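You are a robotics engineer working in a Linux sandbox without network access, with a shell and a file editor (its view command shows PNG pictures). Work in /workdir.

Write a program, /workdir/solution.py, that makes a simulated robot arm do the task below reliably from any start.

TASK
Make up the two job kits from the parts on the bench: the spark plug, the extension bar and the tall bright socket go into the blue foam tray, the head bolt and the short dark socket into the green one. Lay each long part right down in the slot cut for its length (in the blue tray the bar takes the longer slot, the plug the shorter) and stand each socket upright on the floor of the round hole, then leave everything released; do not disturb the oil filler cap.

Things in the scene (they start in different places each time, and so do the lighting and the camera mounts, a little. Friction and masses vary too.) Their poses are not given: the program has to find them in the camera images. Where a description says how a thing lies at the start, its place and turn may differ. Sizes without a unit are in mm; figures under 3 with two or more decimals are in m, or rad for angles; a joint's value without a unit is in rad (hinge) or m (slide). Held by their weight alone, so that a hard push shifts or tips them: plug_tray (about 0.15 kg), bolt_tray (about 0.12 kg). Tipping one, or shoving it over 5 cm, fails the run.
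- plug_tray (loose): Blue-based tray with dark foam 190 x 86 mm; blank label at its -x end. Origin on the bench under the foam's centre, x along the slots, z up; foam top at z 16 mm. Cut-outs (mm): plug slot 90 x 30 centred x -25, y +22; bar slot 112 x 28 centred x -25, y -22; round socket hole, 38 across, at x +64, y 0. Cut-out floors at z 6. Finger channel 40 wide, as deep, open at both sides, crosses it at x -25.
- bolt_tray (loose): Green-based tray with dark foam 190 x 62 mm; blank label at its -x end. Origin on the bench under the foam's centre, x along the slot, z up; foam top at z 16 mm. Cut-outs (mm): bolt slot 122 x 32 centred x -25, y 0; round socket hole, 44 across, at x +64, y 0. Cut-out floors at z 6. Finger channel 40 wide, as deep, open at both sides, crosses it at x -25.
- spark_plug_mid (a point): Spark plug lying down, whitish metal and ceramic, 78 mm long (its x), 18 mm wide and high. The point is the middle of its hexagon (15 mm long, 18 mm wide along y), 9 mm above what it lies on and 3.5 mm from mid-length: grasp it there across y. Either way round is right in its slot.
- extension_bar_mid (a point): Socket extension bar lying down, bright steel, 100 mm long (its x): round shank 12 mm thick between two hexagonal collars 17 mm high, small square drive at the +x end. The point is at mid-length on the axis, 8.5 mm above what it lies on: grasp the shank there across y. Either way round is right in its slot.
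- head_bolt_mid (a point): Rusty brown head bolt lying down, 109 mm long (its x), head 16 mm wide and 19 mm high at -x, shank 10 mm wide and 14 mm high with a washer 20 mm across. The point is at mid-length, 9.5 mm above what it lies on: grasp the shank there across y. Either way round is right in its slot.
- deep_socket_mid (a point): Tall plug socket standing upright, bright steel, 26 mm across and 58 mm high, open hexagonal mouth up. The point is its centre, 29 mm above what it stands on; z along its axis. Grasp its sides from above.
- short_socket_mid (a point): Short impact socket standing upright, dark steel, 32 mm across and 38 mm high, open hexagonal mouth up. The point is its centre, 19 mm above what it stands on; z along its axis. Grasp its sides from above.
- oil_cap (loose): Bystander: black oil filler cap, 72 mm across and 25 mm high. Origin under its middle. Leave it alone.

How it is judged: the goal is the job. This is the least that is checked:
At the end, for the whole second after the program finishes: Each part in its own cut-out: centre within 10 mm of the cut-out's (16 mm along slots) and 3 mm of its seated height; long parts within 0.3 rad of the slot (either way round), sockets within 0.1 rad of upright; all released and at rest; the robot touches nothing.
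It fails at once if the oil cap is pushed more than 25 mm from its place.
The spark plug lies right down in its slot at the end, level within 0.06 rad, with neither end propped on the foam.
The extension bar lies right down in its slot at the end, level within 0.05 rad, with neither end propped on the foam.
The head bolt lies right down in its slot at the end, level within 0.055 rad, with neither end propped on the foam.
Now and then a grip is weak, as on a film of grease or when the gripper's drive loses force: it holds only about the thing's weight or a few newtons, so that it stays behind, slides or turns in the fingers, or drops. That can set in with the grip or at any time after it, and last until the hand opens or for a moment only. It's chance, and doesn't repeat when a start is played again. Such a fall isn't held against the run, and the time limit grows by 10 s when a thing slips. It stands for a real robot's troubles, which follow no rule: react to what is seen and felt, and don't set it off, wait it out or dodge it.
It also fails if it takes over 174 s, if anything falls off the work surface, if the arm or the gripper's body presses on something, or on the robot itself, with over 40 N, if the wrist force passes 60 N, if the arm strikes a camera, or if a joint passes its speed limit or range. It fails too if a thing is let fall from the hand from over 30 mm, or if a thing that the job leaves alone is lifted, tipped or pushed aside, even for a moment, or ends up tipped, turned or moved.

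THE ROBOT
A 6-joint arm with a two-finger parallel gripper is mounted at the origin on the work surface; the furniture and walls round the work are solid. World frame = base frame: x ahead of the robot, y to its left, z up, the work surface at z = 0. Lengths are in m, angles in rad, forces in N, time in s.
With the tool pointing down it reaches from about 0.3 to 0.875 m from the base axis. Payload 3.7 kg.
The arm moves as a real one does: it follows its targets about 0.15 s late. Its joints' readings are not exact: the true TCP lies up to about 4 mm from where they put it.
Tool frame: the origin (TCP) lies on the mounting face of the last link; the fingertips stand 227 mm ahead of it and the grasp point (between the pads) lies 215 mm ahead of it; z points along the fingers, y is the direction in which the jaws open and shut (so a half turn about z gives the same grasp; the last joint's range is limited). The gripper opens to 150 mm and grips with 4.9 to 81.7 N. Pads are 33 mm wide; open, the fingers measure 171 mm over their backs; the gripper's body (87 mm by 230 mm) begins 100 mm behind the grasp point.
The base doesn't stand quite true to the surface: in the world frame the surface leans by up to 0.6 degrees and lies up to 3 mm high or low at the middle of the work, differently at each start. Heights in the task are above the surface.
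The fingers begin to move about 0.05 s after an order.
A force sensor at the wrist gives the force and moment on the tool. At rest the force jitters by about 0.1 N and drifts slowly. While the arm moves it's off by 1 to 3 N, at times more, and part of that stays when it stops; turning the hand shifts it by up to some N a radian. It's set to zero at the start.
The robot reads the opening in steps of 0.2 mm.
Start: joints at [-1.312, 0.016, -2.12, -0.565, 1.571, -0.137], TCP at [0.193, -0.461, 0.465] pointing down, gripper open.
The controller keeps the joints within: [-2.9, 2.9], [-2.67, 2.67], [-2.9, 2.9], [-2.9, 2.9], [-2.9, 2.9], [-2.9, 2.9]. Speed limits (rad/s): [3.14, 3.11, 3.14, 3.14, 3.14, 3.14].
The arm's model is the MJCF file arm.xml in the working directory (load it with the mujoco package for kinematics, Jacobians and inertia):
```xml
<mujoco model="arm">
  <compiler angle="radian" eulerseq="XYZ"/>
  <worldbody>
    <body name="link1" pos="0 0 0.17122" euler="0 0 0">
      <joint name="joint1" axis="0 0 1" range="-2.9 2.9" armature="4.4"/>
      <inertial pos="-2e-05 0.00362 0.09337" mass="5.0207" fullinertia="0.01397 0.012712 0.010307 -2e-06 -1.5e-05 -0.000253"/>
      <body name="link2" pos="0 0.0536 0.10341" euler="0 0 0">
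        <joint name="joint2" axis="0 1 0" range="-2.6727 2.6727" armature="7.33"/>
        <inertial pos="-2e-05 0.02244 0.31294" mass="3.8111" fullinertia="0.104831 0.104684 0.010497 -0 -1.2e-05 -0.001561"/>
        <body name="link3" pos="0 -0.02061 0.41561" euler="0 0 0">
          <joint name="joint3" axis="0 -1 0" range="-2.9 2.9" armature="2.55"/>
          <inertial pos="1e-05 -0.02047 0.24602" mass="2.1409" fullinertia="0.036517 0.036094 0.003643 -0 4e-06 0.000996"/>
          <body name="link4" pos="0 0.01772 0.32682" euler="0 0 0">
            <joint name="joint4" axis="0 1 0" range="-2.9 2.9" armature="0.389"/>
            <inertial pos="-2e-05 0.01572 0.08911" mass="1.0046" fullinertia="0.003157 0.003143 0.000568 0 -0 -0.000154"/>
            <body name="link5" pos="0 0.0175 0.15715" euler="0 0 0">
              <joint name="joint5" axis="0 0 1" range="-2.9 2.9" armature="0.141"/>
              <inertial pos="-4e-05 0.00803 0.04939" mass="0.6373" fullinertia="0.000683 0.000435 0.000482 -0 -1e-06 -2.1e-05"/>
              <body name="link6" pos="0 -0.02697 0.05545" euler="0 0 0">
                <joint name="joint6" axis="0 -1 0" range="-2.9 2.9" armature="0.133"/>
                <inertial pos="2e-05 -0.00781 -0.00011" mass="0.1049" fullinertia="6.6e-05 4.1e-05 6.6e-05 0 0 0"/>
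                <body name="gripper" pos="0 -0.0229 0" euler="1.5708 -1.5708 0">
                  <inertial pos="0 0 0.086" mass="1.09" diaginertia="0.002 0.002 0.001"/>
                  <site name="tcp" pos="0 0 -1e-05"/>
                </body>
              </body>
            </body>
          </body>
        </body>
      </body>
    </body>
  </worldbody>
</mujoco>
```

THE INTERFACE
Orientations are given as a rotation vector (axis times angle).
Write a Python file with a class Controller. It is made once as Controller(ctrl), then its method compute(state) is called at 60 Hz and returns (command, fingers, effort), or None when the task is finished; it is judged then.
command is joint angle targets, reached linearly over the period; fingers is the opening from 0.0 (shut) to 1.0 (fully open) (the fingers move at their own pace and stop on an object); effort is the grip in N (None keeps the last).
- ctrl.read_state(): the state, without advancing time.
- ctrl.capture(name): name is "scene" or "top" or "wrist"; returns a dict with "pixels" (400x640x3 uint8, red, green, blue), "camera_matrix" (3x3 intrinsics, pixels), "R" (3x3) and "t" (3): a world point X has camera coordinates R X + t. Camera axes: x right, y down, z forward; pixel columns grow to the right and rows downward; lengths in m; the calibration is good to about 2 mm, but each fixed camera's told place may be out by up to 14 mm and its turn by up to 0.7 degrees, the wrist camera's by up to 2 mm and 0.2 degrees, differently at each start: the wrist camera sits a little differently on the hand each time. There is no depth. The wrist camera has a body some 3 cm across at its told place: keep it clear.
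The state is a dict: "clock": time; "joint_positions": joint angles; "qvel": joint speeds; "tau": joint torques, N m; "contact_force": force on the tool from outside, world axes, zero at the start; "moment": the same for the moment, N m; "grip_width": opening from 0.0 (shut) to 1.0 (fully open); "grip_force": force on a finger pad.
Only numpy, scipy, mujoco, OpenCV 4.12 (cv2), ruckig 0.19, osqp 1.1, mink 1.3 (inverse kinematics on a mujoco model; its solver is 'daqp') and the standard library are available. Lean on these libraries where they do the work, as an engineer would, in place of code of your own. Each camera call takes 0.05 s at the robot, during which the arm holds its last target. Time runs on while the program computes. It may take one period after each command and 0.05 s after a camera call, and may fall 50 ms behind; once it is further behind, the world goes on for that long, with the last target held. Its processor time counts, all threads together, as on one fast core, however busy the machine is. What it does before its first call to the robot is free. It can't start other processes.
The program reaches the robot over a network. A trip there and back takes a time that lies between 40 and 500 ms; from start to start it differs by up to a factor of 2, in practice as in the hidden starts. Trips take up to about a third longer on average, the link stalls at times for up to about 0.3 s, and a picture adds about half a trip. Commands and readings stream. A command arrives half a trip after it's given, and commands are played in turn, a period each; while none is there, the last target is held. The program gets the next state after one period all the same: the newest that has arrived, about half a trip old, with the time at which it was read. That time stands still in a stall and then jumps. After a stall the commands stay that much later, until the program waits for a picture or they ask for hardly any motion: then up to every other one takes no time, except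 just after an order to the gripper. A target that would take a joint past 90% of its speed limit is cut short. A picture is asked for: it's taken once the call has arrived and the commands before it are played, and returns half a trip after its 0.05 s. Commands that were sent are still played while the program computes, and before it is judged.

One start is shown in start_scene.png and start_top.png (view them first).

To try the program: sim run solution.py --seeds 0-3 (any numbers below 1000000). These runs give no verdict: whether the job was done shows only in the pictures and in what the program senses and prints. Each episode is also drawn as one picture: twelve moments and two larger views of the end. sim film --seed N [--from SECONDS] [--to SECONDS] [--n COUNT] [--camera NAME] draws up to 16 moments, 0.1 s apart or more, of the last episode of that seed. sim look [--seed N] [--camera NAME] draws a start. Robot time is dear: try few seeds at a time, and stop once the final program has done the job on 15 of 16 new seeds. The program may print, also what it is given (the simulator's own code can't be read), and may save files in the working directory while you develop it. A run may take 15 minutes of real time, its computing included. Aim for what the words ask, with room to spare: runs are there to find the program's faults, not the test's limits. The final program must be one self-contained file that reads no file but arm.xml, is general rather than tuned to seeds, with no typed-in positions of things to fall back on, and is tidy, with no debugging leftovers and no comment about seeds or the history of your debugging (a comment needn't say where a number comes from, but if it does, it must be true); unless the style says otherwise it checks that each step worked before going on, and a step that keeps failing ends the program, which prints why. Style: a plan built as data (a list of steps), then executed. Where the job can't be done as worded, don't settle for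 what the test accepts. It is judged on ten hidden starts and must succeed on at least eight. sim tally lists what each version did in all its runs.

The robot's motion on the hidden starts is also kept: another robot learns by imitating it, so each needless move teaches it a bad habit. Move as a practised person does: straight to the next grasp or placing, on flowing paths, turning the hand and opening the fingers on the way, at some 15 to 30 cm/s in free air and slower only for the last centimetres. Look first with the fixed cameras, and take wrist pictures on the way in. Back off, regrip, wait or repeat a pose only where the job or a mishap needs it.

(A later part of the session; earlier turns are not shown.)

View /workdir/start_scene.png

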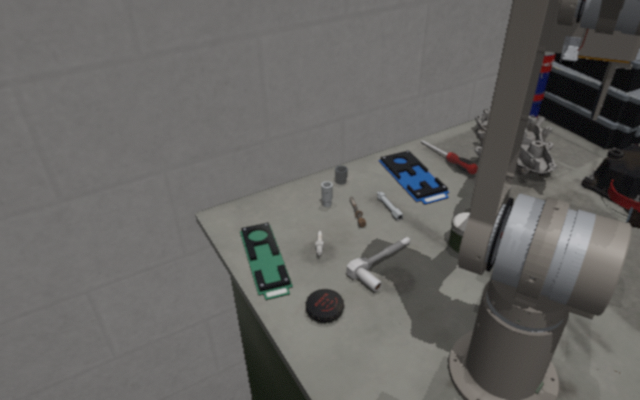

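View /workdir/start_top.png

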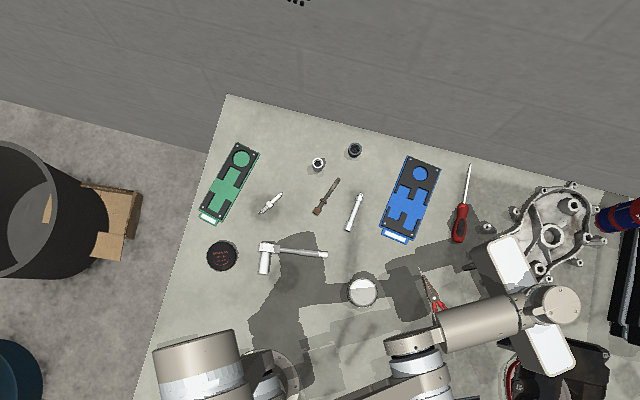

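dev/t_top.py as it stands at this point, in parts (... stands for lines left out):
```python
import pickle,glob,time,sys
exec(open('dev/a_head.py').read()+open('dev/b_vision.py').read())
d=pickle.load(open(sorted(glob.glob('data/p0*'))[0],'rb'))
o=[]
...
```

```bash
cd /workdir; python - <<'E'
s=open('dev/b_vision.py').read()
s=s.replace("""    across = unit(np.cross(origins[1] - origins[0], UP))
    for tray""","""    along = unit(origins[1] - origins[0])
    for tray""")
s=s.replace("""    def socket_options(part, guess):""","""    def remoteness(point, depth):
        offset = point - origins.mean(axis=0)
        span = np.linalg.norm(origins[1] - origins[0]) / 2 - 0.03
        return 2 * max(abs(offset @ np.cross(along, UP)) - depth, 0.0) + 6 * max(abs(offset @ along) - span, 0.0)

    def socket_options(part, guess):""")
s=s.replace("yield match.score, replace(part, centre=match.centre, axis=UP)","yield match.score - remoteness(match.centre, 0.2), replace(part, centre=match.centre, axis=UP)")
s=s.replace("""            remoteness = max(abs((match.centre - origins[0]) @ across) - 0.06, 0.0)
            yield streak.score + match.score - 2 * remoteness, replace(part, centre=match.centre, axis=turn(match.yaw) @ axis)
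""","""            score = streak.score + match.score - remoteness(match.centre, 0.06)
            yield score, replace(part, centre=match.centre, axis=turn(match.yaw) @ axis)
""")
s=s.replace("return image[..., :2] / image[..., 2:]","return image[..., :2] / np.maximum(image[..., 2:], 0.02)")
open('dev/b_vision.py','w').write(s)
s=open('dev/c_ctrl.py').read()
s=s.replace("""        centre, axis = self.settle(part, part.centre, part.axis)
        reach = 0.022 if self.registered else 0.04
        score, centre, axis = max(
            (refine_part(view, part, centre, guess, reach, 0.2) for guess in ([axis] if part.stands else [axis, -axis])),
            key=lambda found: found[0])
        if score < GOOD_MATCH:
            raise Mishap("it is not where it was expected")
        self.register(centre - part.centre)
        part.centre, part.axis = self.settle(part, centre, axis)
""","""        if not self.measure_part(view, part, GOOD_MATCH):
            raise Mishap("it is not where it was expected")
        for other in self.parts:
            if other is not part and not other.seated and gap(other.discs(), part.discs()) < 0.035:
                self.measure_part(view, other, GOOD_MATCH + 0.1)
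        part.centre, part.axis = self.settle(part, part.centre, part.axis)
""")
s=s.replace("    def register(self",'''    def measure_part(self, view, part, least_score):
        """Refit a loose part near where it is thought to be; False if it does not show there."""
        # Until a part has been dropped it rests on the bench, however its rough place may overlap with a neighbour's.
        centre = part.centre if part.retries else np.r_[part.centre[:2], self.bench(part.centre) + part.rest]
        reach = 0.025 if self.registered else 0.04
        score, centre, axis = max((refine_part(view, part, centre, axis, reach, 0.2)
                                   for axis in ([UP] if part.stands else [part.axis, -part.axis])),
                                  key=lambda found: found[0])
        if score > least_score:
            self.register(centre - part.centre)
            part.centre, part.axis = centre, axis
        return score > least_score

    def register(self''')
s=s.replace("""        part.centre, part.axis = self.settle(part, part.centre, part.axis)

    def grasp""","""
    def grasp""").replace("""                self.measure_part(view, other, GOOD_MATCH + 0.1)
""","""                self.measure_part(view, other, GOOD_MATCH + 0.1)
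        if part.disturbed:
            part.centre, part.axis = self.settle(part, part.centre, part.axis)
""").replace("centre = part.centre if part.retries else","centre = part.centre if part.disturbed else").replace("Until a part has been dropped it","Until a part is disturbed it")
s=s.replace("""        if score > GOOD_MATCH:
            part.centre, part.axis = self.settle(part, centre, axis)
""","""        if score > GOOD_MATCH:
            part.centre, part.axis = self.settle(part, centre, axis)
            part.disturbed = True
""").replace("        self.held, self.sunk = part, 0.0\n","        self.held, self.sunk, part.disturbed = part, 0.0, True\n")
s=s.replace("""        yield from self.arm.wait(lambda: self.arm.state["grip_force"] > 0.7 * GRIP_FORCE, 1.0)
""","""        yield from self.arm.wait(lambda: self.arm.width < EMPTY_WIDTH
                                 or self.arm.state["grip_force"] > 0.3 and self.arm.width < grasp.width + 0.002, 0.8)
""")
s=s.replace("        yield from self.arm.wait(lambda: False, 0.2)\n","").replace("        yield from self.arm.wait(lambda: False, 0.15)\n","")
import re
s=re.sub(r"        self\.note\(.*\n","",s).replace("    def note(self, *a):\n        pass\n\n","")
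open('dev/c_ctrl.py','w').write(s)
s=open('dev/a_head.py').read().replace("    seated: bool = False\n","    disturbed: bool = False  # no longer where it was at the start\n    seated: bool = False\n"); open('dev/a_head.py','w').write(s)
E
sh dev/build.sh; python dev/cmp.py; cat -n solution.py | sed -n '1,60p;590,1400p' | cut -c3- > o.txt; head -c 29000 o.txt
```

```bash
cd /workdir; tail -c +29001 o.txt; awk 'length>120{print FILENAME": "FNR": "length}' solution.py
```

```text
106 [  0.     0.     1.   128.08   0.  ] [0. 0.] [0.39 0.29 0.86 0.58 1.09]
111 [0.   0.   0.   1.12 0.  ] [0. 0.] [0.12 0.31 1.31 1.61 1.34]
135 [  0.     0.   258.74   1.     0.  ] [0. 0.] [0.44 0.34 0.98 1.51 1.17]
min margins [0.12 0.22 0.55 0.58 0.75] time 0.25574270760714285 flipped [0 0 0 0 0] dw 0.0
   1	"""Make up two job kits: lay three long parts in their slots and stand two sockets in their holes.
   2	
   3	The top camera finds the trays, the parts and the wall behind the bench. The job is then built as a
   4	list of steps and executed. The wrist camera refines each part and tray on the way in, and every step
   5	checks its own result; a mishap puts steps that find the part again at the head of the plan.
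   6	Units are m, rad, N and s; shape tables are in mm.
   7	"""
   8	import itertools
   9	from dataclasses import dataclass, field, replace
  10	
  11	import cv2
  12	import mink
  13	import mujoco
  14	import numpy as np
  15	import ruckig
  16	from scipy.optimize import least_squares
  17	from scipy.spatial.transform import Rotation
  18	
  19	cv2.setNumThreads(1)
  20	
  21	MM = 0.001
  22	PERIOD = 1 / 60
  23	UP = np.array([0.0, 0.0, 1.0])
  24	
  25	# The hand, measured from the grasp point in tool axes.
  26	GRASP_POINT = 0.215
  27	FINGER_TIP = 0.012
  28	FINGER_THICKNESS = 0.0105
  29	PAD_HALF_WIDTH = 0.0165
  30	FULL_OPENING = 0.150
  31	BODY_HALF_DEPTH, BODY_HALF_LENGTH, BODY_START = 0.0435, 0.115, -0.100
  32	CAMERA_RADIUS = 0.02
  33	JOINT6_BACK, JOINT4_BACK = 0.238, 0.213  # from the grasp point to joint 6, and from there to joint 4
  34	
  35	# How the hand and the trays appear to the wrist camera.
  36	PAD_EDGE_BACK, PAD_EDGE_HALF_WIDTH, PAD_EDGE_TIP = 0.0012, 0.0158, 0.012  # the dark face of a pad
  37	HIDDEN_FROM_ROW = 283   # the hand's body fills the picture below this row
  38	DIRECTIONS = 16         # into which edge normals are sorted
  39	EDGE_BLEED = 0.45       # pixels by which a tray's colour spreads over the dark foam
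  40	
  41	# How the arm works.
  42	GRIP_FORCE = 14.0
  43	FREE_SPEED, NEAR_SPEED = 0.27, 0.05
  44	ACCELERATION, JERK = 0.9, 6.0
  45	SLOW_ZONE = 0.017       # the last stretch of a descent
  46	TIP_CLEARANCE = 0.003   # under the fingertips at a grasp
  47	PASS_CLEARANCE = 0.018  # over whatever is passed on the way
  48	WALL_CLEARANCE = 0.018
  49	MOST_LEAN = 0.42        # away from the wall
  50	WRIST_HEIGHT = 0.16     # the least height of joint 4, which passes over the clutter
  51	EMPTY_WIDTH = 0.004     # fingers closer than this hold nothing
  52	TOUCH_FORCE, COLLISION_FORCE = 8.0, 22.0
  53	GOOD_MATCH = 0.3
  54	RETRIES_PER_PART = 7
  55	
  56	# The trays.
  57	FLOOR, FOAM_TOP = 0.006, 0.016
  58	TRAY_HALF_LENGTH, TRAY_RIM = 0.095, 0.003
  59	CHANNEL_X, CHANNEL_HALF_WIDTH = -0.025, 0.020
  60	HOLE_X = 0.064
 590	    _, yaw, depth = best
 591	    return heading(yaw), middle @ heading(yaw) + depth
 592	
 593	
 594	def seek_streak(view, part, centre, reach, count):
 595	    """Matches of a streak of the part's colour that is as long as the part and no longer.
 596	
 597	    In the top picture a long part shows too little outline to be told from a tool's handle by that alone."""
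 598	    step = 0.002
 599	    cells = np.ceil((reach + part.half_length + 0.02) / step).astype(int)
 600	    pixels, clear = view.rectify(centre, cells, step)
 601	    brightness, redness, greenness = (cv2.GaussianBlur(layer, (0, 0), 1.2) for layer in colour_layers(pixels))
 602	    if part.bright:
 603	        steeliness = -(redness + 2 * greenness)
 604	        cues = [(0.65, steeliness / 0.03), (0.35, brightness / 0.12)]
 605	        smooth = cv2.GaussianBlur(steeliness, (0, 0), 1.2)
 606	        _, labels, stats, _ = cv2.connectedComponentsWithStats(np.uint8((smooth > np.median(smooth) + 0.025) & (clear > 0.9)))
 607	        too_big = np.hypot(stats[:, cv2.CC_STAT_WIDTH], stats[:, cv2.CC_STAT_HEIGHT]) * step > 0.15
 608	        clear = np.where(too_big[labels] & (labels > 0), 0.6 * clear, clear)
 609	    else:
 610	        cues = [(1.0, redness / 0.06)]
 611	
 612	    def shifted(image, offset):
 613	        x, y = np.round(offset[:2] / step).astype(int)
 614	        return np.roll(image, (-y, -x), axis=(0, 1))
 615	
 616	    yaws = np.arange(-np.pi / 2, np.pi / 2, 0.08)
 617	    scores = []
 618	    for yaw in yaws:
 619	        along, across = heading(yaw), 0.013 * heading(yaw + np.pi / 2)
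 620	        streak = clear * sum(weight * np.clip(cue - np.maximum(shifted(cue, across), shifted(cue, -across)), 0, 1)
 621	                             for weight, cue in cues)
 622	        inside = sum(shifted(streak, share * part.half_length * along) for share in np.linspace(-0.85, 0.85, 9)) / 9
 623	        wide = cv2.dilate(cv2.erode(streak, np.ones((3, 3), np.uint8)), np.ones((7, 7), np.uint8))
 624	        beyond = sum(shifted(wide, side * (part.half_length + 0.01) * along) for side in (-1, 1))
 625	        scores.append(inside - 0.35 * beyond)
 626	    return peaks(np.max(scores, axis=0), yaws[np.argmax(scores, axis=0)], centre, step, count)
 627	
 628	
 629	def survey_parts(view, trays, parts):
 630	    """Find the parts in the top picture: the best set of matches between the trays that do not overlap."""
 631	    origins = np.array([tray.origin for tray in trays])
 632	    reach = np.ptp(origins[:, :2], axis=0) / 2 + [0.15, 0.0]
 633	    along = unit(origins[1] - origins[0])
 634	    for tray in trays:
 635	        view.hide(tray.to_world(box((-0.11, TRAY_HALF_LENGTH), (-tray.half_width, tray.half_width), (FLOOR,))))
 636	
 637	    def remoteness(point, depth):
 638	        offset = point - origins.mean(axis=0)
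 639	        span = np.linalg.norm(origins[1] - origins[0]) / 2 - 0.03
 640	        return 2 * max(abs(offset @ np.cross(along, UP)) - depth, 0.0) + 6 * max(abs(offset @ along) - span, 0.0)
 641	
 642	    def socket_options(part, guess):
 643	        for match in seek_part(view, rim_edges, part, guess, UP, reach, [0.0], 0.0015, 3):
 644	            yield match.score - remoteness(match.centre, 0.2), replace(part, centre=match.centre, axis=UP)
 645	
 646	    def long_options(part, guess):
 647	        turns = np.add.outer([0, np.pi], [-0.08, 0, 0.08]).ravel()
 648	        for streak in seek_streak(view, part, guess, reach, 5):
 649	            axis = heading(streak.yaw)
 650	            match, = seek_part(view, part_edges(part, axis), part, streak.centre, axis, 0.008, turns, 0.0015)
 651	            score = streak.score + match.score - remoteness(match.centre, 0.06)
 652	            yield score, replace(part, centre=match.centre, axis=turn(match.yaw) @ axis)
 653	
 654	    options = [list((socket_options if part.is_socket else long_options)(part, origins.mean(axis=0) + UP * part.rest))
 655	               for part in parts]
 656	    for choice in sorted(itertools.product(*options), key=lambda choice: -sum(score for score, _ in choice)):
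 657	        if all(gap(a.discs(), b.discs()) > -0.004 for (_, a), (_, b) in itertools.combinations(choice, 2)):
 658	            for part, (_, guess) in zip(parts, choice):
 659	                part.centre, part.axis = guess.centre, guess.axis
 660	            return options
 661	    raise Failure("the five parts cannot be told apart in the top picture")
 662	
 663	
 664	# -------------------------------------------------------------------------------------------- motion
 665	# A pose of the hand is (x, y, z, yaw, lean): the grasp point, the heading of the tool's x axis, and
 666	# the angle by which the hand leans back from that heading.
 667	
 668	def hand_rotation(pose):
 669	    return Rotation.from_euler("ZYX", [pose[3], -pose[4], np.pi]).as_matrix()
 670	
 671	
 672	def hand_to_world(pose, points):
 673	    return points @ hand_rotation(pose).T + pose[:3]
 674	
 675	
 676	def world_to_hand(pose, points):
 677	    return (points - pose[:3]) @ hand_rotation(pose)
 678	
 679	
 680	def fingertip_drop(lean):
 681	    """How far the fingers reach below the grasp point."""
 682	    return FINGER_TIP * np.cos(lean) + PAD_HALF_WIDTH * abs(np.sin(lean))
 683	
 684	
 685	def finger_boxes(opening):
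 686	    return [box((-PAD_HALF_WIDTH, PAD_HALF_WIDTH), side * (opening / 2 + np.array([0, FINGER_THICKNESS])),
 687	                (BODY_START, FINGER_TIP)) for side in (-1, 1)]
 688	
 689	
 690	def progress(distance, gentle_end=0.0):
 691	    """Distance covered after each period of a smooth move; its last gentle_end metres are slow."""
 692	    if distance < 1e-5:
 693	        return np.array([distance])
 694	    stages = [(distance, 0.0, FREE_SPEED)]
 695	    if gentle_end:
 696	        stages = [(distance, 0.0, NEAR_SPEED)]
 697	        if distance > gentle_end + 0.006:
 698	            stages.insert(0, (distance - gentle_end, 0.98 * NEAR_SPEED, FREE_SPEED))
 699	    order, covered = ruckig.InputParameter(1), []
 700	    order.max_acceleration, order.max_jerk = [ACCELERATION], [JERK]
 701	    time = PERIOD
 702	    for position, end_speed, top_speed in stages:
 703	        order.target_position, order.target_velocity, order.max_velocity = [position], [end_speed], [top_speed]
 704	        trajectory = ruckig.Trajectory(1)
 705	        ruckig.Ruckig(1).calculate(order, trajectory)
 706	        while time < trajectory.duration:
 707	            covered.append(trajectory.at_time(time)[0][0])
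 708	            time += PERIOD
 709	        time -= trajectory.duration
 710	        order.current_position, order.current_velocity = [position], [end_speed]
 711	    return np.array([*covered, distance])
 712	
 713	
 714	def crossing_poses(start, end, bow, shares):
 715	    """Poses at shares of the way from start to end, at the start's height, swinging out by bow in the middle."""
 716	    return start + np.outer(shares, (end - start) * [1, 1, 0, 1, 1]) + np.outer(np.sin(np.pi * shares), np.r_[bow, 0, 0])
 717	
 718	
 719	def arc(start, end, bow, floor, gentle_end):
 720	    """Poses of one flowing move that rises, crosses over and sinks to the end.
 721	
 722	    floor holds the least heights at evenly spaced points of the crossing. The three parts of the move
 723	    overlap as far as it allows."""
 724	    summit = max(floor.max(), start[2], end[2])
 725	    change = abs(end - start)
 726	    length = max(np.linalg.norm([*change[:2], *(2.5 * bow)]), 0.2 * change[3], 0.36 * change[4], 1e-6)
 727	    rise, cross, sink = progress(summit - start[2]), progress(length), progress(summit - end[2], gentle_end)
 728	    needed = np.interp(cross / length, np.linspace(0, 1, len(floor)), floor) - 1e-6
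 729	    ticks = np.flatnonzero((cross > MM) & (cross < length - MM))
 730	    cross_from = np.max(np.searchsorted(rise, needed[ticks] - start[2]) - ticks, initial=0)
 731	
 732	    def earliest(sink):
 733	        allowed = np.searchsorted(sink, summit - needed[ticks])
 734	        return np.max((cross_from + ticks - allowed)[allowed < len(sink)], initial=max(len(rise) - 6, 0))
 735	
 736	    # Where there is time to spare, the sinking is spread over the crossing.
 737	    crossed = cross_from + len(cross)
 738	    while not gentle_end and earliest(sink) + len(sink) < crossed - 3 and len(sink) > 1:
 739	        sink = np.interp(np.linspace(0, 1, len(sink) + 2), np.linspace(0, 1, len(sink)), sink)
 740	    sink_from = earliest(sink)
 741	    count = max(len(rise), crossed, sink_from + len(sink))
 742	
 743	    def played(covered, first):
 744	        return np.r_[np.zeros(first), covered, np.full(count - first - len(covered), covered[-1])]
 745	
 746	    poses = crossing_poses(start, end, bow, played(cross, cross_from) / length)
 747	    poses[:, 2] += played(rise, 0) - played(sink, sink_from)
 748	    return poses
 749	
 750	
 751	class Arm:
 752	    """Kinematics, the commands being streamed, and what the arm feels."""
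 753	
 754	    def __init__(self):
 755	        self.model = mujoco.MjModel.from_xml_path("arm.xml")
 756	        self.data = mujoco.MjData(self.model)
 757	        self.configuration = mink.Configuration(self.model)
 758	        self.task = mink.FrameTask("tcp", "site", position_cost=1.0, orientation_cost=1.0)
 759	        self.state = self.joints = self.pose = self.stopped_at = None
 760	        self.opening = FULL_OPENING
 761	        self.free_force = np.zeros(3)  # what the wrist's sensor reads, of late, with nothing touched
 762	
 763	    def start(self, state):
 764	        self.state, self.joints = state, np.array(state["joint_positions"])
 765	        self.configuration.update(self.joints)
 766	        point, rotation = self.measured()
 767	        self.pose, self.stopped_at = np.r_[point, np.arctan2(rotation[1, 0], rotation[0, 0]), 0.0], point
 768	
 769	    def measured(self):
 770	        """The grasp point and the tool's rotation, by the joints' readings."""
 771	        self.data.qpos[:] = self.state["joint_positions"]
 772	        mujoco.mj_kinematics(self.model, self.data)
 773	        rotation = self.data.site("tcp").xmat.reshape(3, 3).copy()
 774	        return self.data.site("tcp").xpos + GRASP_POINT * rotation[:, 2], rotation
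 775	
 776	    @property
 777	    def width(self):
 778	        return self.state["grip_width"] * FULL_OPENING
 779	
 780	    @property
 781	    def force(self):
 782	        return np.array(self.state["contact_force"])
 783	
 784	    def command(self, pose):
 785	        rotation = hand_rotation(pose)
 786	        self.task.set_target(mink.SE3.from_rotation_and_translation(
 787	            mink.SO3.from_matrix(rotation), pose[:3] - GRASP_POINT * rotation[:, 2]))
 788	        for _ in range(2):
 789	            velocity = mink.solve_ik(self.configuration, [self.task], 1.0, "daqp", damping=1e-6)
 790	            self.configuration.integrate_inplace(velocity, 1.0)
 791	        self.pose, self.joints = pose, self.configuration.q.copy()
 792	
 793	    def follow(self, poses, lost, touch=COLLISION_FORCE, openings=()):
 794	        """Play a path; openings gives the fingers' orders by the index of the pose.
 795	
 796	        Returns None at its end, "lost" once lost() is true, and "touch" on feeling the force touch from below
 797	        or a collision from anywhere."""
 798	        pressing = np.linalg.norm(self.force - self.free_force) + 5.0
 799	        for index, pose in enumerate(poses):
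 800	            self.command(pose)
 801	            if index in openings:
 802	                self.opening = openings[index]
 803	            yield
 804	            felt = self.force - self.free_force
 805	            self.free_force = self.free_force + np.clip(0.03 * felt, -0.1, 0.1)
 806	            touching = felt[2] > max(touch, pressing) or np.linalg.norm(felt) > max(COLLISION_FORCE, pressing)
 807	            if touching or lost():
 808	                self.stopped_at, _ = self.measured()
 809	                sinking = poses[-1, 2] < self.stopped_at[2] - 0.002 and touch < COLLISION_FORCE
 810	                yield from self.back_off(poses[:index + 1]) if touching or sinking else self.brake(poses[index:])
 811	                return "lost" if lost() else "touch"
 812	        return None
 813	
 814	    def back_off(self, played):
 815	        """Take the command, which runs ahead of the arm, back to where the hand is."""
 816	        back = played[np.linalg.norm(played[:, :3] - self.stopped_at, axis=1).argmin()]
 817	        for pose in np.linspace(played[-1], back, 4)[1:]:
 818	            self.command(pose)
 819	            yield
 820	
 821	    def brake(self, ahead):
 822	        for index in np.cumsum(np.linspace(1, 0, 16)):
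 823	            self.command(np.array([np.interp(index, np.arange(len(ahead)), column) for column in ahead.T]))
 824	            yield
 825	
 826	    def wait(self, done, seconds):
 827	        """Hold still until done() or for so many seconds; returns done()."""
 828	        for _ in range(round(seconds / PERIOD)):
 829	            if done():
 830	                break
 831	            yield
 832	        return done()
 833	
 834	
 835	# ------------------------------------------------------------------------------------------- the job
 836	
 837	@dataclass
 838	class Step:
 839	    action: str
 840	    part: Part = None
 841	
 842	
 843	def fetch(part):
 844	    return [Step(action, part) for action in ("approach", "grasp", "carry", "set_down", "release")]
 845	
 846	
 847	@dataclass
 848	class Grasp:
 849	    pose: np.ndarray
 850	    width: float            # of the part between the pads
 851	    purpose: str            # "seat" the part, or only "right" it or "shift" it on to a free spot
 852	    cost: float
 853	    opening: float = 0.0
 854	
 855	
 856	class Controller:
 857	    def __init__(self, ctrl):
 858	        self.robot, self.arm = ctrl, Arm()
 859	        self.trays, self.parts = make_things()
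 860	        self.held = None            # the part in the hand
 861	        self.in_hand = None         # its centre and its axis in tool axes
 862	        self.sunk = 0.0             # how far it seems to have slid down between the pads
 863	        self.picked_from = None     # the point of the bench that the held part was taken from
 864	        self.wall_normal = self.wall_distance = None
 865	        self.depth = None           # from the wall, of the part of the bench in which the job is done
 866	        self.registered = False     # whether the top camera's offset from the wrist camera is known
 867	        self.arm.start(ctrl.read_state())
 868	        self.picture = ctrl.capture("wrist")
 869	        point, rotation = self.arm.measured()
 870	        self.correction = calibrate_wrist(self.picture, point, rotation, self.arm.width)
 871	        self.mount = {"R": self.picture["R"] @ rotation, "t": self.picture["R"] @ point + self.picture["t"]}
 872	        self.hand_points = np.vstack([
 873	            box((-BODY_HALF_DEPTH, BODY_HALF_DEPTH), (-BODY_HALF_LENGTH, BODY_HALF_LENGTH), (BODY_START, -GRASP_POINT)),
 874	            -self.mount["R"].T @ self.mount["t"] + box(*[(-CAMERA_RADIUS, CAMERA_RADIUS)] * 3)])
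 875	        self.plan = [Step("survey")]
 876	        self.execution = self.execute()
 877	
 878	    def compute(self, state):
 879	        self.arm.state = state
 880	        try:
 881	            next(self.execution)
 882	        except StopIteration:
 883	            return None
 884	        except Failure as failure:
 885	            print(f"Stopped: {failure}.")
 886	            return None
 887	        return self.arm.joints, self.arm.opening / FULL_OPENING, GRIP_FORCE
 888	
 889	    def execute(self):
 890	        while self.plan:
 891	            step = self.plan.pop(0)
 892	            try:
 893	                yield from getattr(self, step.action)(step.part) or ()
 894	            except Mishap as mishap:
 895	                print(f"At {self.arm.state['clock']:.1f} s, {step.action} of the {step.part.name}: {mishap}.")
 896	                self.retry(step.part, ("let_go", "find"), mishap)
 897	        print("Both kits are made up.")
 898	
 899	    def retry(self, part, actions, reason):
 900	        """Put these actions and a new try at the part at the head of the plan."""
 901	        part.seated = False
 902	        part.retries += 1
 903	        if part.retries > RETRIES_PER_PART:
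 904	            raise Failure(f"the {part.name} is still not seated after {part.retries} tries; at last, {reason}")
 905	        others = [step for step in self.plan if step.part is not part]
 906	        self.plan = [*(Step(action, part) for action in actions), *fetch(part), *others]
 907	
 908	    # ---- what is where
 909	
 910	    def bench(self, point):
 911	        """Height of the bench under a point: a nearly level plane through the heights measured at the trays."""
 912	        middle = np.mean([tray.origin[:2] for tray in self.trays], axis=0)
 913	        rows, heights = list(np.diag([1 / 0.005, 1 / 0.007, 1 / 0.007])), [0.0] * 3
 914	        for x, y, z, error in itertools.chain(*(tray.heights for tray in self.trays)):
 915	            rows.append(np.r_[1, [x, y] - middle] / error)
 916	            heights.append(z / error)
 917	        return np.r_[1, point[:2] - middle] @ np.linalg.lstsq(np.array(rows), heights, rcond=None)[0]
 918	
 919	    def relief(self, points, without=None):
 920	        """Height above the bench of the trays and the parts at world points."""
 921	        height = np.maximum(*(tray.height_at(points) for tray in self.trays))
 922	        for part in self.parts:
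 923	            if part is not self.held and (without is None or part.name != without.name):
 924	                discs = part.discs()
 925	                inside = np.linalg.norm(points[:, None, :2] - discs[:, :2], axis=2) < discs[:, 2]
 926	                height = np.maximum(height, (inside * (discs[:, 3] - self.bench(part.centre))).max(axis=1))
 927	        return height
 928	
 929	    def settle(self, part, centre, axis):
 930	        """Centre and axis of a part that rests at this place and heading on whatever is under it."""
 931	        level = self.bench(centre)
 932	        if part.is_socket and axis[2] > 0.7:
 933	            return np.r_[centre[:2], level + self.relief(centre[None], part)[0] + part.rest], UP
 934	        flat = unit(axis * [1, 1, 0])
 935	        along = np.linspace(-1, 1, 21) * (part.half_length - 0.003)
 936	        ground = self.relief(centre + np.outer(along, flat), part)
 937	        slopes = np.array(sorted(np.linspace(-0.3, 0.3, 31), key=abs))
 938	        heights = (ground - np.outer(slopes, along)).max(axis=1)
 939	        return np.r_[centre[:2], level + heights.min() + part.lying_height], unit(flat + slopes[heights.argmin()] * UP)
 940	
 941	    def between_trays(self, point):
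 942	        """How far a point is along the way from one tray to the other: from 0 to 1 between them."""
 943	        first, second = (tray.origin for tray in self.trays)
 944	        return (point - first)[:2] @ (second - first)[:2] / np.sum((second - first)[:2] ** 2)
 945	
 946	    def is_in_workspace(self, point):
 947	        """Whether a point is near where the parts are carried, and not among the other things on the bench."""
 948	        return -0.2 < self.between_trays(point) < 1.2 and 0 < self.wall_distance - point @ self.wall_normal < self.depth
 949	
 950	    def wall_room(self, pose):
 951	        """How much more than WALL_CLEARANCE the hand's body and the camera keep from the wall."""
 952	        margin = WALL_CLEARANCE if self.registered else WALL_CLEARANCE + 0.03
 953	        return self.wall_distance - (hand_to_world(pose, self.hand_points) @ self.wall_normal).max() - margin
 954	
 955	    def can_reach(self, pose):
 956	        """Whether the hand's body keeps clear of the wall and of standing sockets, and the arm of the clutter."""
 957	        fingers = hand_rotation(pose)[:, 2]
 958	        joint6 = pose[:3] - JOINT6_BACK * fingers
 959	        joint4_height = joint6[2] - JOINT4_BACK * np.sin(np.arctan2(fingers[:2] @ unit(joint6[:2]), -fingers[2]))
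 960	        if self.wall_room(pose) < 0 or joint4_height < WRIST_HEIGHT:
 961	            return False
 962	        if abs(pose[4]) > 0.6 and not -0.1 < self.between_trays(joint6) < 1.1:
 963	            return False
 964	        tops = [world_to_hand(pose, part.centre + part.half_length * UP)
 965	                for part in self.parts if part.stands and part is not self.held]
 966	        return not any(abs(x) < BODY_HALF_DEPTH + 0.025 and abs(y) < BODY_HALF_LENGTH + 0.025 and z < BODY_START + 0.025
 967	                       for x, y, z in tops)
 968	
 969	    def least_lean(self, point, yaw, wanted=0.0):
 970	        """The lean nearest the wanted one, away from the wall, that the hand can take; None if there is none."""
 971	        away = np.sign(heading(yaw) @ self.wall_normal)
 972	        leans = wanted + away * np.arange(0, MOST_LEAN, 0.05)
 973	        return next((lean for lean in leans if self.can_reach(np.r_[point, yaw, lean])), None)
 974	
 975	    @property
 976	    def wall_yaw(self):
 977	        return np.arctan2(self.wall_normal[1], self.wall_normal[0])
 978	
 979	    def hand_yaws(self, point, yaw):
 980	        """The headings yaw and yaw + pi, as far as the last joint can give them at this point."""
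 981	        radial = np.arctan2(point[1], point[0])
 982	        return [radial + offset for offset in wrap(yaw + np.array([0, np.pi]) - radial) if abs(offset) < 2.6]
 983	
 984	    def held_pose(self, pose):
 985	        centre, axis = self.in_hand
 986	        return hand_to_world(pose, centre), hand_rotation(pose) @ axis
 987	
 988	    def held_points(self):
 989	        return np.vstack(self.held.sections(*self.in_hand)) if self.held else np.empty((0, 3))
 990	
 991	    # ---- looking
 992	
 993	    def hide_hand(self, view, to_view, opening, with_load):
 994	        view.clear[HIDDEN_FROM_ROW:] = 0
 995	        for points in finger_boxes(opening) + ([self.held_points()] if with_load and self.held else []):
 996	            view.hide(to_view(points))
 997	
 998	    def look(self):
 999	        """Take a wrist picture and refit the trays in it. Returns the view and the trays that fitted."""
1000	        self.picture = self.robot.capture("wrist")
1001	        return self.wrist_view(with_load=False), self.measure_trays()
1002	
1003	    def picture_pose(self):
1004	        """The hand's pose at the instant of the last wrist picture."""
1005	        rotation = self.picture["R"].T @ self.mount["R"]
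1006	        point = self.picture["R"].T @ (self.mount["t"] - self.picture["t"])
1007	        return np.r_[point, np.arctan2(rotation[1, 0], rotation[0, 0]), np.arcsin(rotation[2, 0])]
1008	
1009	    def wrist_view(self, with_load):
1010	        """The last wrist picture with the hand masked out, and what it holds too if with_load."""
1011	        view, pose = View(self.picture, self.correction), self.picture_pose()
1012	        self.hide_hand(view, lambda points: hand_to_world(pose, points), self.arm.opening or self.arm.width, with_load)
1013	        return view
1014	
1015	    def measure_trays(self):
1016	        view = self.wrist_view(with_load=True)
1017	        for part in self.parts:
1018	            if part.seated:
1019	                view.hide(np.vstack(part.sections(part.centre, part.axis)))
1020	        return [tray for tray in self.trays if self.measure_tray(view, tray)]
1021	
1022	    def measure_tray(self, view, tray):
1023	        if view.sees(tray.to_world(tray.cut_edges()[0] + FLOOR * UP)).sum() < 40:
1024	            return False
1025	        match = seek_tray(view, tray, tray.origin, 0.018 if self.registered else 0.04,
1026	                          tray.yaw + np.linspace(-0.06, 0.06, 5), 0.0015)
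1027	        origin, yaw, agreeing, error = fit_tray(view, tray, match.centre, match.yaw)
1028	        if match.score < 0.35 or agreeing < 35:
1029	            return False
1030	        # The fit is sure of the line of sight to what it saw, and less so of the distance along it.
1031	        tray.heights.append((*origin, np.hypot(error, 0.0007)))
1032	        edges = tray.cut_edges()[0] @ turn(yaw).T + origin
1033	        seen = edges[view.sees(edges)].mean(axis=0)
1034	        origin = origin + view.onto_level(seen, self.bench(seen)) - seen
1035	        self.register(origin - tray.origin)
1036	        tray.origin, tray.yaw = origin, yaw
1037	        return True
1038	
1039	    def measure_part(self, view, part, least_score):
1040	        """Refit a loose part near where it is thought to be; False if it does not show there."""
1041	        # Until a part is disturbed it rests on the bench, however its rough place may overlap with a neighbour's.
1042	        centre = part.centre if part.disturbed else np.r_[part.centre[:2], self.bench(part.centre) + part.rest]
1043	        reach = 0.025 if self.registered else 0.04
1044	        score, centre, axis = max((refine_part(view, part, centre, axis, reach, 0.2)
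1045	                                   for axis in ([UP] if part.stands else [part.axis, -part.axis])),
1046	                                  key=lambda found: found[0])
1047	        if score > least_score:
1048	            self.register(centre - part.centre)
1049	            part.centre, part.axis = centre, axis
1050	        return score > least_score
1051	
1052	    def register(self, shift):
1053	        """Move all that the top camera saw by the first shift that the wrist camera measures."""
1054	        if not self.registered:
1055	            self.registered = True
1056	            shift = shift * [1, 1, 0]
1057	            self.wall_distance += shift @ self.wall_normal
1058	            for tray in self.trays:
1059	                tray.origin = tray.origin + shift
1060	            for part in self.parts:
1061	                part.centre = part.centre + shift
1062	
1063	    def viewpoint(self, target, points, opening, share):
1064	        """The pose on the way to the target from which that share of the points is in sight."""
1065	        view = View({**self.picture, **self.mount}, self.correction)
1066	        self.hide_hand(view, lambda hand: hand, opening, True)
1067	        height = target[2] + 0.045
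1068	
1069	        def cost(pose):
1070	            detour = np.linalg.norm(pose[:2] - self.arm.pose[:2]) + 1.15 * np.linalg.norm(pose[:2] - target[:2])
1071	            unseen = max(share - view.sees(world_to
```

```text
_hand(pose, points)).mean(), 0)
1072	            return detour + 0.4 * unseen + 10 * max(-self.wall_room(pose), 0)
1073	
1074	        pose = min((np.r_[(target[:3] + radius * way)[:2], height, target[3:]]
1075	                    for radius in (0.025, 0.05, 0.075) for way in ring(16)), key=cost)
1076	        pose[2] = max(height, self.passing_heights(np.linspace(pose, target, 7)).max() + PASS_CLEARANCE)
1077	        return pose
1078	
1079	    # ---- moving
1080	
1081	    def passing_heights(self, poses):
1082	        """For each pose, the height of the grasp point at which the fingers and their load just clear all below."""
1083	        span = max(self.arm.width, self.arm.opening) / 2 + FINGER_THICKNESS
1084	        shape = np.vstack([box((-PAD_HALF_WIDTH, PAD_HALF_WIDTH), np.linspace(-span, span, 5), (FINGER_TIP,)),
1085	                           self.held_points()[::6]])
1086	        discs = np.vstack([part.discs() for part in self.parts if part is not self.held])
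1087	        lowest_top = self.bench(poses[-1]) + FOAM_TOP + FLOOR
1088	        heights = []
1089	        for pose in poses:
1090	            points = hand_to_world(pose, shape)
1091	            distances = np.linalg.norm(points[:, None, :2] - discs[:, :2], axis=2).min(axis=0)
1092	            top = np.max(discs[distances < discs[:, 2] + 0.018, 3], initial=lowest_top)
1093	            heights.append(top + pose[2] - points[:, 2].min())
1094	        return np.array(heights)
1095	
1096	    def path(self, end, gentle_end=0.0):
1097	        """A move from the present pose that keeps off the wall and passes well over everything, closer only at its ends."""
1098	        start = self.arm.pose
1099	        length = np.linalg.norm((end - start)[:2]) + 0.05 * abs(end - start)[3:].sum()
1100	        inner = np.linspace(0.1, 0.9, 9)
1101	        room = np.array([self.wall_room(pose) for pose in crossing_poses(start, end, np.zeros(3), inner)])
1102	        wanted = min(self.wall_room(start), self.wall_room(end), 0.0) - 0.002
1103	        bow = -self.wall_normal * max(np.max((wanted - room) / np.sin(np.pi * inner)), 0.0)
1104	        shares = np.linspace(0, 1, int(length / 0.012) + 4)
1105	        clearance = np.minimum(0.005 + 0.4 * length * np.minimum(shares, 1 - shares), PASS_CLEARANCE)
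1106	        return arc(start, end, bow, self.passing_heights(crossing_poses(start, end, bow, shares)) + clearance, gentle_end)
1107	
1108	    def travel(self, end, opening=None):
1109	        """Move through free air; the fingers take the opening once they are clear."""
1110	        poses = self.path(end)
1111	        clear = min(self.passing_heights(poses[:1])[0], poses[:, 2].max() - MM)
1112	        clear_from = min(np.argmax(poses[:, 2] >= clear) + 10, len(poses) - 1)
1113	        outcome = yield from self.arm.follow(poses, self.has_lost_load, openings={clear_from: opening} if opening else {})
1114	        if outcome:
1115	            raise Mishap("it slipped from the fingers" if outcome == "lost" else "the hand ran into something")
1116	
1117	    def descend(self, end):
1118	        """Swing in over the end pose and sink to it, slowly at last. Returns what cut that short, if anything.
1119	
1120	        How far a load has slid down is hard to see, so the hand sinks by that much more unless it feels the floor."""
1121	        doubt = max(self.sunk, 0.0) if self.held else 0.0
1122	        end = end - np.r_[doubt * UP, 0, 0]
1123	        poses = np.vstack([self.path(end, SLOW_ZONE + 1.3 * doubt), np.tile(end, (6, 1))])
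1124	        return (yield from self.arm.follow(poses, self.has_lost_load, TOUCH_FORCE))
1125	
1126	    def has_lost_load(self):
1127	        return self.held is not None and self.arm.width < EMPTY_WIDTH
1128	
1129	    # ---- choosing poses
1130	
1131	    def grasp_options(self, part):
1132	        """Ways to take the part, before the fingers are fitted in; their heights are those of the fingertips."""
1133	        def option(point, yaw, lean, width, purpose, cost):
1134	            failures = sum(np.linalg.norm((pose[:2] - point[:2])) < 0.01 and abs(wrap(pose[3] - yaw, np.pi)) < 0.3
1135	                           for pose in part.failed_grasps)
1136	            cost += abs(yaw - self.arm.pose[3]) + 12 * failures
1137	            return Grasp(np.r_[point[:2], tips, yaw, lean], width, purpose, cost)
1138	
1139	        if part.stands:
1140	            # The socket is set down at the lean at which it is taken, and the fingers must stay above the foam.
1141	            tips = part.centre[2] - part.rest + max(0.75 * part.half_length, 0.016)
1142	            hole = part.tray.to_world([*part.seat, FLOOR + part.rest]) + 0.015 * self.wall_normal
1143	            at_hole = self.least_lean(hole, self.wall_yaw) or 0.0
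1144	            for yaw in self.wall_yaw + np.linspace(-1.2, 1.2, 13):
1145	                if (lean := self.least_lean(part.centre, yaw, at_hole)) is not None:
1146	                    yield option(part.centre, yaw, lean, part.width, "seat", 3 * lean + 0.5 * abs(yaw - part.tray.yaw))
1147	            return
1148	        tips = part.centre[2] - part.lying_height + TIP_CLEARANCE
1149	        along = np.arctan2(part.axis[1], part.axis[0])
1150	        for yaw in self.hand_yaws(part.centre, along):
1151	            forwards = np.sign(heading(yaw) @ part.axis)
1152	            slope = forwards * np.arcsin(part.axis[2])
1153	            if part.is_socket and self.can_reach(np.r_[part.centre, yaw, -forwards * np.pi / 4]):
1154	                # Taken aslant from the side of its mouth, a fallen socket can be turned upright.
1155	                yield option(part.centre + 0.004 * part.axis, yaw, -forwards * np.pi / 4, part.width, "right", 0.0)
1156	            for slide in (0.0, 0.003, -0.003, 0.006, -0.006, 0.015, -0.015, 0.03, -0.03):
1157	                point = part.centre + (part.grip_shift + slide) * part.axis
1158	                lean = self.least_lean(point, yaw, slope)
1159	                if lean is not None and abs(slide) < part.half_length - 0.01:
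1160	                    seats = not part.is_socket and abs(lean - slope) < 0.12 and abs(part.grip_shift + slide) < 0.0065
1161	                    width = part.width_near(part.grip_shift + slide)
1162	                    cost = 100 * (abs(slide) + abs(width - part.width)) + (0 if seats else 10)
1163	                    yield option(point, yaw, lean, width, "seat" if seats else "shift", cost)
1164	        for yaw in self.hand_yaws(part.centre, along + np.pi / 2):
1165	            for slide in (0.0, 0.009, -0.009):
1166	                point = part.centre + slide * heading(yaw)
1167	                if (lean := self.least_lean(point, yaw)) is not None:
1168	                    yield option(point, yaw, lean, 2 * part.half_length, "shift", 13 + 100 * abs(slide))
1169	
1170	    def fit_fingers(self, part, grasp):
1171	        """Set the opening, the sideways place and the height of a grasp so that each finger finds room."""
1172	        *_, tips, yaw, lean = grasp.pose
1173	        steps = np.arange(0, 0.0225, 0.0005)
1174	        lengthwise = np.linspace(-1, 1, 6) * (PAD_HALF_WIDTH + 0.001 + 0.015 * abs(lean)) - 0.008 * lean
1175	        ground = []
1176	        for side in (-1, 1):
1177	            points = box(lengthwise, side * (grasp.width / 2 + steps), (0,)) @ turn(yaw).T + grasp.pose[:3]
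1178	            heights = self.bench(part.centre) + self.relief(points, part)
1179	            heights[points @ self.wall_normal > self.wall_distance] = 1.0
1180	            ground.append(heights.reshape(-1, len(steps)).max(axis=0))
1181	        fits = []
1182	        for raised in np.arange(0, 0.021, 0.001):
1183	            spare = np.array([np.min(steps[heights > tips + raised - 0.0015], initial=0.025)
1184	                              for heights in ground]) - FINGER_THICKNESS
1185	            if spare.min() > 0.001:
1186	                # A finger that has little room stays nearer the part, which gives way, than its neighbour.
1187	                play = np.minimum(np.maximum(0.35 * spare, spare - 0.003), 0.009)
1188	                shallow = max(tips + raised + 0.003 - part.centre[2] - part.half_length * part.stands / 2, 0)
1189	                fits.append((150 * raised + 2500 * shallow + np.sum(0.003 / play), raised, *play))
1190	        cost, raised, right, left = min(fits, default=(100.0, 0.02, 0.003, 0.003))
1191	        pose = grasp.pose + np.r_[heading(yaw + np.pi / 2) * (left - right) / 2 + (raised + fingertip_drop(lean)) * UP, 0, 0]
1192	        return replace(grasp, pose=pose, cost=grasp.cost + cost, opening=grasp.width + left + right)
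1193	
1194	    def plan_grasp(self, part):
1195	        best = None
1196	        for option in sorted(self.grasp_options(part), key=lambda option: option.cost):
1197	            if best is None or option.cost + 0.6 < best.cost:
1198	                best = min(filter(None, (best, self.fit_fingers(part, option))), key=lambda grasp: grasp.cost)
1199	        return best
1200	
1201	    def choose_grasp(self, part):
1202	        if (grasp := self.plan_grasp(part)) is None:
1203	            raise Failure(f"the hand cannot get at the {part.name}")
1204	        return grasp
1205	
1206	    def resting_lean(self):
1207	        """The lean at which the held part stands upright if it can, and else lies level."""
1208	        x, y, z = self.in_hand[1]
1209	        upright, level = np.arctan2(x, -z), wrap(np.arctan2(z, x), np.pi)
1210	        if abs(y) > 0.7:
1211	            return 0.0
1212	        return upright if self.held.is_socket and abs(upright) < 0.9 else np.clip(level, -0.8, 0.8)
1213	
1214	    def resting_pose(self, place, yaw):
1215	        """The pose that sets the held part down just above a point of the ground."""
1216	        part, pose = self.held, np.r_[0, 0, 0, yaw, self.resting_lean()]
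1217	        centre, axis = self.held_pose(pose)
1218	        # The bench is better known by now than it was when the part was taken from it.
1219	        hang = self.bench(self.picked_from) - self.picked_from[2]
1220	        pose[:3] = place - centre + UP * ((part.rest if axis[2] > 0.7 else part.lying_height) + 0.0007 - hang)
1221	        pose[2] = max(pose[2], place[2] + fingertip_drop(pose[4]) + 0.0015)
1222	        return pose
1223	
1224	    def seating_pose(self, part):
1225	        """The pose that seats the held part, with the fingers in the tray's channel for a long one."""
1226	        tray, now = part.tray, self.arm.pose
1227	        seat = tray.to_world([*part.seat, 0.0])
1228	        seat[2] = self.bench(seat) + FLOOR
1229	        yaws = np.r_[now[3], self.wall_yaw + np.linspace(-0.8, 0.8, 17)] if part.is_socket else self.hand_yaws(seat, tray.yaw)
1230	        pose = min((self.resting_pose(seat, yaw) for yaw in yaws),
1231	                   key=lambda pose: abs(pose[3] - now[3]) + 1000 * max(-self.wall_room(pose), 0))
1232	        if not part.is_socket:
1233	            # The part has more play in its slot than the fingers have in the channel.
1234	            pose[:2] += 0.62 * (seat - pose[:3])[:2]
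1235	        return pose
1236	
1237	    def free_pose(self):
1238	        """The pose that sets the held part down on a roomy spot between the trays, from where it can be seated
1239	        or, if it is a socket that has to be laid down, turned upright."""
1240	        part, (first, second) = self.held, (tray.origin for tray in self.trays)
1241	        around = np.vstack([ring(16) * radius for radius in np.arange(0.01, 0.101, 0.01)])
1242	        # The hand can only lean far to the side, and a fallen socket has to lie along the wall for that.
1243	        end_to_end = abs(self.in_hand[1][1]) > 0.7
1244	        lies = part.is_socket and abs(self.resting_lean()) < 0.3 and self.held_pose(self.arm.pose)[1][2] < 0.7
1245	        sideways = abs(self.resting_lean()) > MOST_LEAN or lies != end_to_end
1246	        options = []
1247	        for share, depth in itertools.product(np.linspace(0.2, 0.8, 13), (0.15, 0.18, 0.21, 0.24)):
1248	            spot = first + share * (second - first)
1249	            spot += (self.wall_distance - depth - spot @ self.wall_normal) * self.wall_normal
1250	            spot[2] = self.bench(spot)
1251	            room = np.min(np.linalg.norm(around[self.relief(spot + around) > 0], axis=1), initial=0.11)
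1252	            for yaw in self.hand_yaws(spot, self.wall_yaw + np.pi / 2 * sideways):
1253	                pose = self.resting_pose(spot, yaw)
1254	                cost = (np.linalg.norm((pose - self.arm.pose)[:2]) + 0.05 * abs(yaw - self.arm.pose[3])
1255	                        + 20 * max(part.half_length + 0.03 - room, 0))
1256	                options.append((cost, pose))
1257	        poses = [pose for _, pose in sorted(options, key=lambda option: option[0]) if self.can_reach(pose)]
1258	        if not poses:
1259	            raise Failure(f"there is no free spot for the {part.name}")
1260	        for pose in poses[:25]:
1261	            centre, axis = self.settle(part, *self.held_pose(pose))
1262	            grasp = self.plan_grasp(replace(part, centre=centre, axis=axis))
1263	            if grasp and grasp.purpose != "shift":
1264	                return pose
1265	        return poses[0]
1266	
1267	    # ---- the steps
1268	
1269	    def survey(self, _):
1270	        """Find everything from above and plan the job: sockets first, as they stand in the way, by the shortest route."""
1271	        view = View(self.robot.capture("top"), unseen_worth=0.0)
1272	        survey_trays(view, self.trays)
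1273	        self.wall_normal, self.wall_distance = survey_wall(view, self.trays)
1274	        survey_parts(view, self.trays, self.parts)
1275	        places = [*(part.centre for part in self.parts), *(tray.to_world([CHANNEL_X, 0, 0]) for tray in self.trays)]
1276	        self.depth = self.wall_distance - min(np.array(places) @ self.wall_normal) + 0.07
1277	        self.measure_trays()
1278	        for tray in self.trays:
1279	            tray.heights.clear()
1280	
1281	        def route(order):
1282	            stops = [self.arm.pose[:3], *(stop for part in order for stop in (part.centre, part.tray.origin))]
1283	            return np.linalg.norm(np.diff(stops, axis=0), axis=1).sum()
1284	
1285	        orders = (order for order in itertools.permutations(self.parts) if order[0].is_socket and order[1].is_socket)
1286	        self.plan = [step for part in min(orders, key=route) for step in fetch(part)] + [Step("withdraw")]
1287	
1288	    def approach(self, part):
1289	        """Go most of the way to the part and measure it."""
1290	        grasp = self.choose_grasp(part)
1291	        margin = ring(8) * (part.radius + 0.008)
1292	        points = np.vstack([part.centre + end * part.half_length * part.axis + margin for end in (-1, 0, 1)])
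1293	        yield from self.travel(self.viewpoint(grasp.pose, points, grasp.opening, 1.0), grasp.opening)
1294	        view, _ = self.look()
1295	        for tray in self.trays:
1296	            view.distrust_edges_of(tray)
1297	        if not self.measure_part(view, part, GOOD_MATCH):
1298	            raise Mishap("it is not where it was expected")
1299	        for other in self.parts:
1300	            if other is not part and not other.seated and gap(other.discs(), part.discs()) < 0.035:
1301	                self.measure_part(view, other, GOOD_MATCH + 0.1)
1302	        if part.disturbed:
1303	            part.centre, part.axis = self.settle(part, part.centre, part.axis)
1304	
1305	    def grasp(self, part):
1306	        grasp = self.choose_grasp(part)
1307	        self.arm.opening = grasp.opening
1308	        if (yield from self.descend(grasp.pose)) and self.arm.pose[2] > grasp.pose[2] + 0.004:
1309	            part.failed_grasps.append(grasp.pose)
1310	            raise Mishap("the fingers met something on the way down")
1311	        self.arm.opening = 0.0
1312	        yield from self.arm.wait(lambda: self.arm.width < EMPTY_WIDTH
1313	                                 or self.arm.state["grip_force"] > 0.3 and self.arm.width < grasp.width + 0.002, 0.8)
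1314	        if not 0.55 * grasp.width < self.arm.width < grasp.width + 0.012:
1315	            part.failed_grasps.append(grasp.pose)
1316	            raise Mishap(f"the fingers closed to {self.arm.width / MM:.0f} mm")
1317	        # Closing has centred the part between the pads and turned it square to them.
1318	        axis = part.axis @ hand_rotation(self.arm.pose)
1319	        self.held, self.sunk, part.disturbed = part, 0.0, True
1320	        self.in_hand = (world_to_hand(self.arm.pose, part.centre) * [1, 0, 1],
1321	                        unit(axis * ([0, 1, 0] if abs(axis[1]) > 0.7 else [1, 0, 1])))
1322	        self.picked_from = np.r_[part.centre[:2], self.bench(part.centre)]
1323	        if grasp.purpose != "seat":
1324	            self.retry(part, ("put_aside",), "it could not be grasped in a way that seats it")
1325	
1326	    def carry(self, part):
1327	        """Go most of the way to the tray; measure the tray, and the part in the hand."""
1328	        edges = part.tray.cut_edges()[0][::3]
1329	        edges = part.tray.to_world(edges[abs(edges[:, 0] - part.seat[0]) < 0.07] + FLOOR * UP)
1330	        yield from self.travel(self.viewpoint(self.seating_pose(part), edges, self.arm.width, 0.7))
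1331	        view, measured = self.look()
1332	        if part.tray not in measured and not part.tray.heights:
1333	            yield from self.travel(self.vantage(part.tray.origin, 0.13))
1334	            view, measured = self.look()
1335	            if part.tray not in measured:
1336	                raise Failure(f"the {part.tray.name} is not where the top camera saw it")
1337	        self.measure_load(view)
1338	        shifted = not part.is_socket and abs(self.in_hand[0][0]) > 0.007
1339	        if shifted or abs(self.resting_lean()) > (MOST_LEAN if part.is_socket else 0.15):
1340	            print(f"The {part.name} has moved in the fingers.")
1341	            self.retry(part, ("put_aside",), "it moved in the fingers")
1342	
1343	    def measure_load(self, view):
1344	        """See whether the held part has slid or turned between the pads."""
1345	        part, pose, (centre, axis) = self.held, self.picture_pose(), self.in_hand
1346	        down = -UP @ hand_rotation(pose)
1347	        if part.is_socket:
1348	            moves = [(slide * down, tilt) for slide in (0, 0.008, 0.016, 0.024) for tilt in (0, -0.25, 0.25)]
1349	        else:
1350	            moves = [(slide * axis, 0) for slide in (0, -0.004, 0.004, -0.008, 0.008, -0.013, 0.013)]
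1351	            moves += [(0 * axis, tilt) for tilt in (-0.45, 0.45, -0.8, 0.8, -1.2, 1.2)]
1352	        holds = [(turned.apply(centre) + slide, turned.apply(axis))
1353	                 for slide, tilt in moves for turned in [Rotation.from_euler("y", tilt)]]
1354	        scores = rate_poses(view, part, [(hand_to_world(pose, c), hand_rotation(pose) @ a) for c, a in holds])
1355	        if max(scores) > max(scores[0] + 0.025, GOOD_MATCH):
1356	            self.in_hand = holds[np.argmax(scores)]
1357	            self.sunk = moves[np.argmax(scores)][0] @ down
1358	
1359	    def set_down(self, part):
1360	        if (yield from self.descend(self.seating_pose(part))) == "lost":
1361	            raise Mishap("it slipped from the fingers")
1362	
1363	    def open_hand(self):
1364	        part, width = self.held, self.arm.width
1365	        part.centre, part.axis = self.settle(part, *self.held_pose(self.arm.pose))
1366	        self.held, self.arm.opening = None, width + 0.012
1367	        if not (yield from self.arm.wait(lambda: self.arm.width > width + 0.003, 1.5)):
1368	            raise Failure("the fingers do not open")
1369	
1370	    def release(self, part):
1371	        """Open the fingers and see that the part lies in its cut-out."""
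1372	        yield from self.open_hand()
1373	        part.seated = True
1374	        view, _ = self.look()
1375	        score, part.centre, part.axis = refine_part(view, part, part.centre, part.axis, 0.01, 0.1)
1376	        if score < GOOD_MATCH or not part.is_in_cut_out():
1377	            raise Mishap("it is not seen to lie in its cut-out")
1378	
1379	    def withdraw(self, _):
1380	        yield from self.arm.follow(self.path(self.arm.pose + np.r_[0.08 * UP, 0, 0]), self.has_lost_load)
1381	
1382	    # ---- the steps after a mishap
1383	
1384	    def put_aside(self, part):
1385	        """Set the held part down on a free spot of the bench."""
1386	        target = self.free_pose()
1387	        above = np.r_[target[:2], self.passing_heights([target])[0] + 0.005, target[3:]]
1388	        yield from self.travel(above)
1389	        if (yield from self.descend(target)) == "lost":
1390	            raise Mishap("it slipped from the fingers")
1391	        yield from self.open_hand()
1392	
1393	    def let_go(self, part):
1394	        """Empty the hand: what is still held is set down first."""
1395	        if self.has_lost_load():
1396	            part.centre, self.held = self.arm.stopped_at, None
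1397	        elif self.held:
1398	            yield from self.put_aside(part)
1399	        self.arm.opening = max(self.arm.opening, self.arm.width + 0.004)
1400	
solution.py: 250: 121
solution.py: 464: 128
solution.py: 606: 126
solution.py: 716: 121
solution.py: 1097: 124
solution.py: 1106: 122
solution.py: 1113: 122
solution.py: 1191: 125
solution.py: 1229: 126
solution.py: 1270: 122
```

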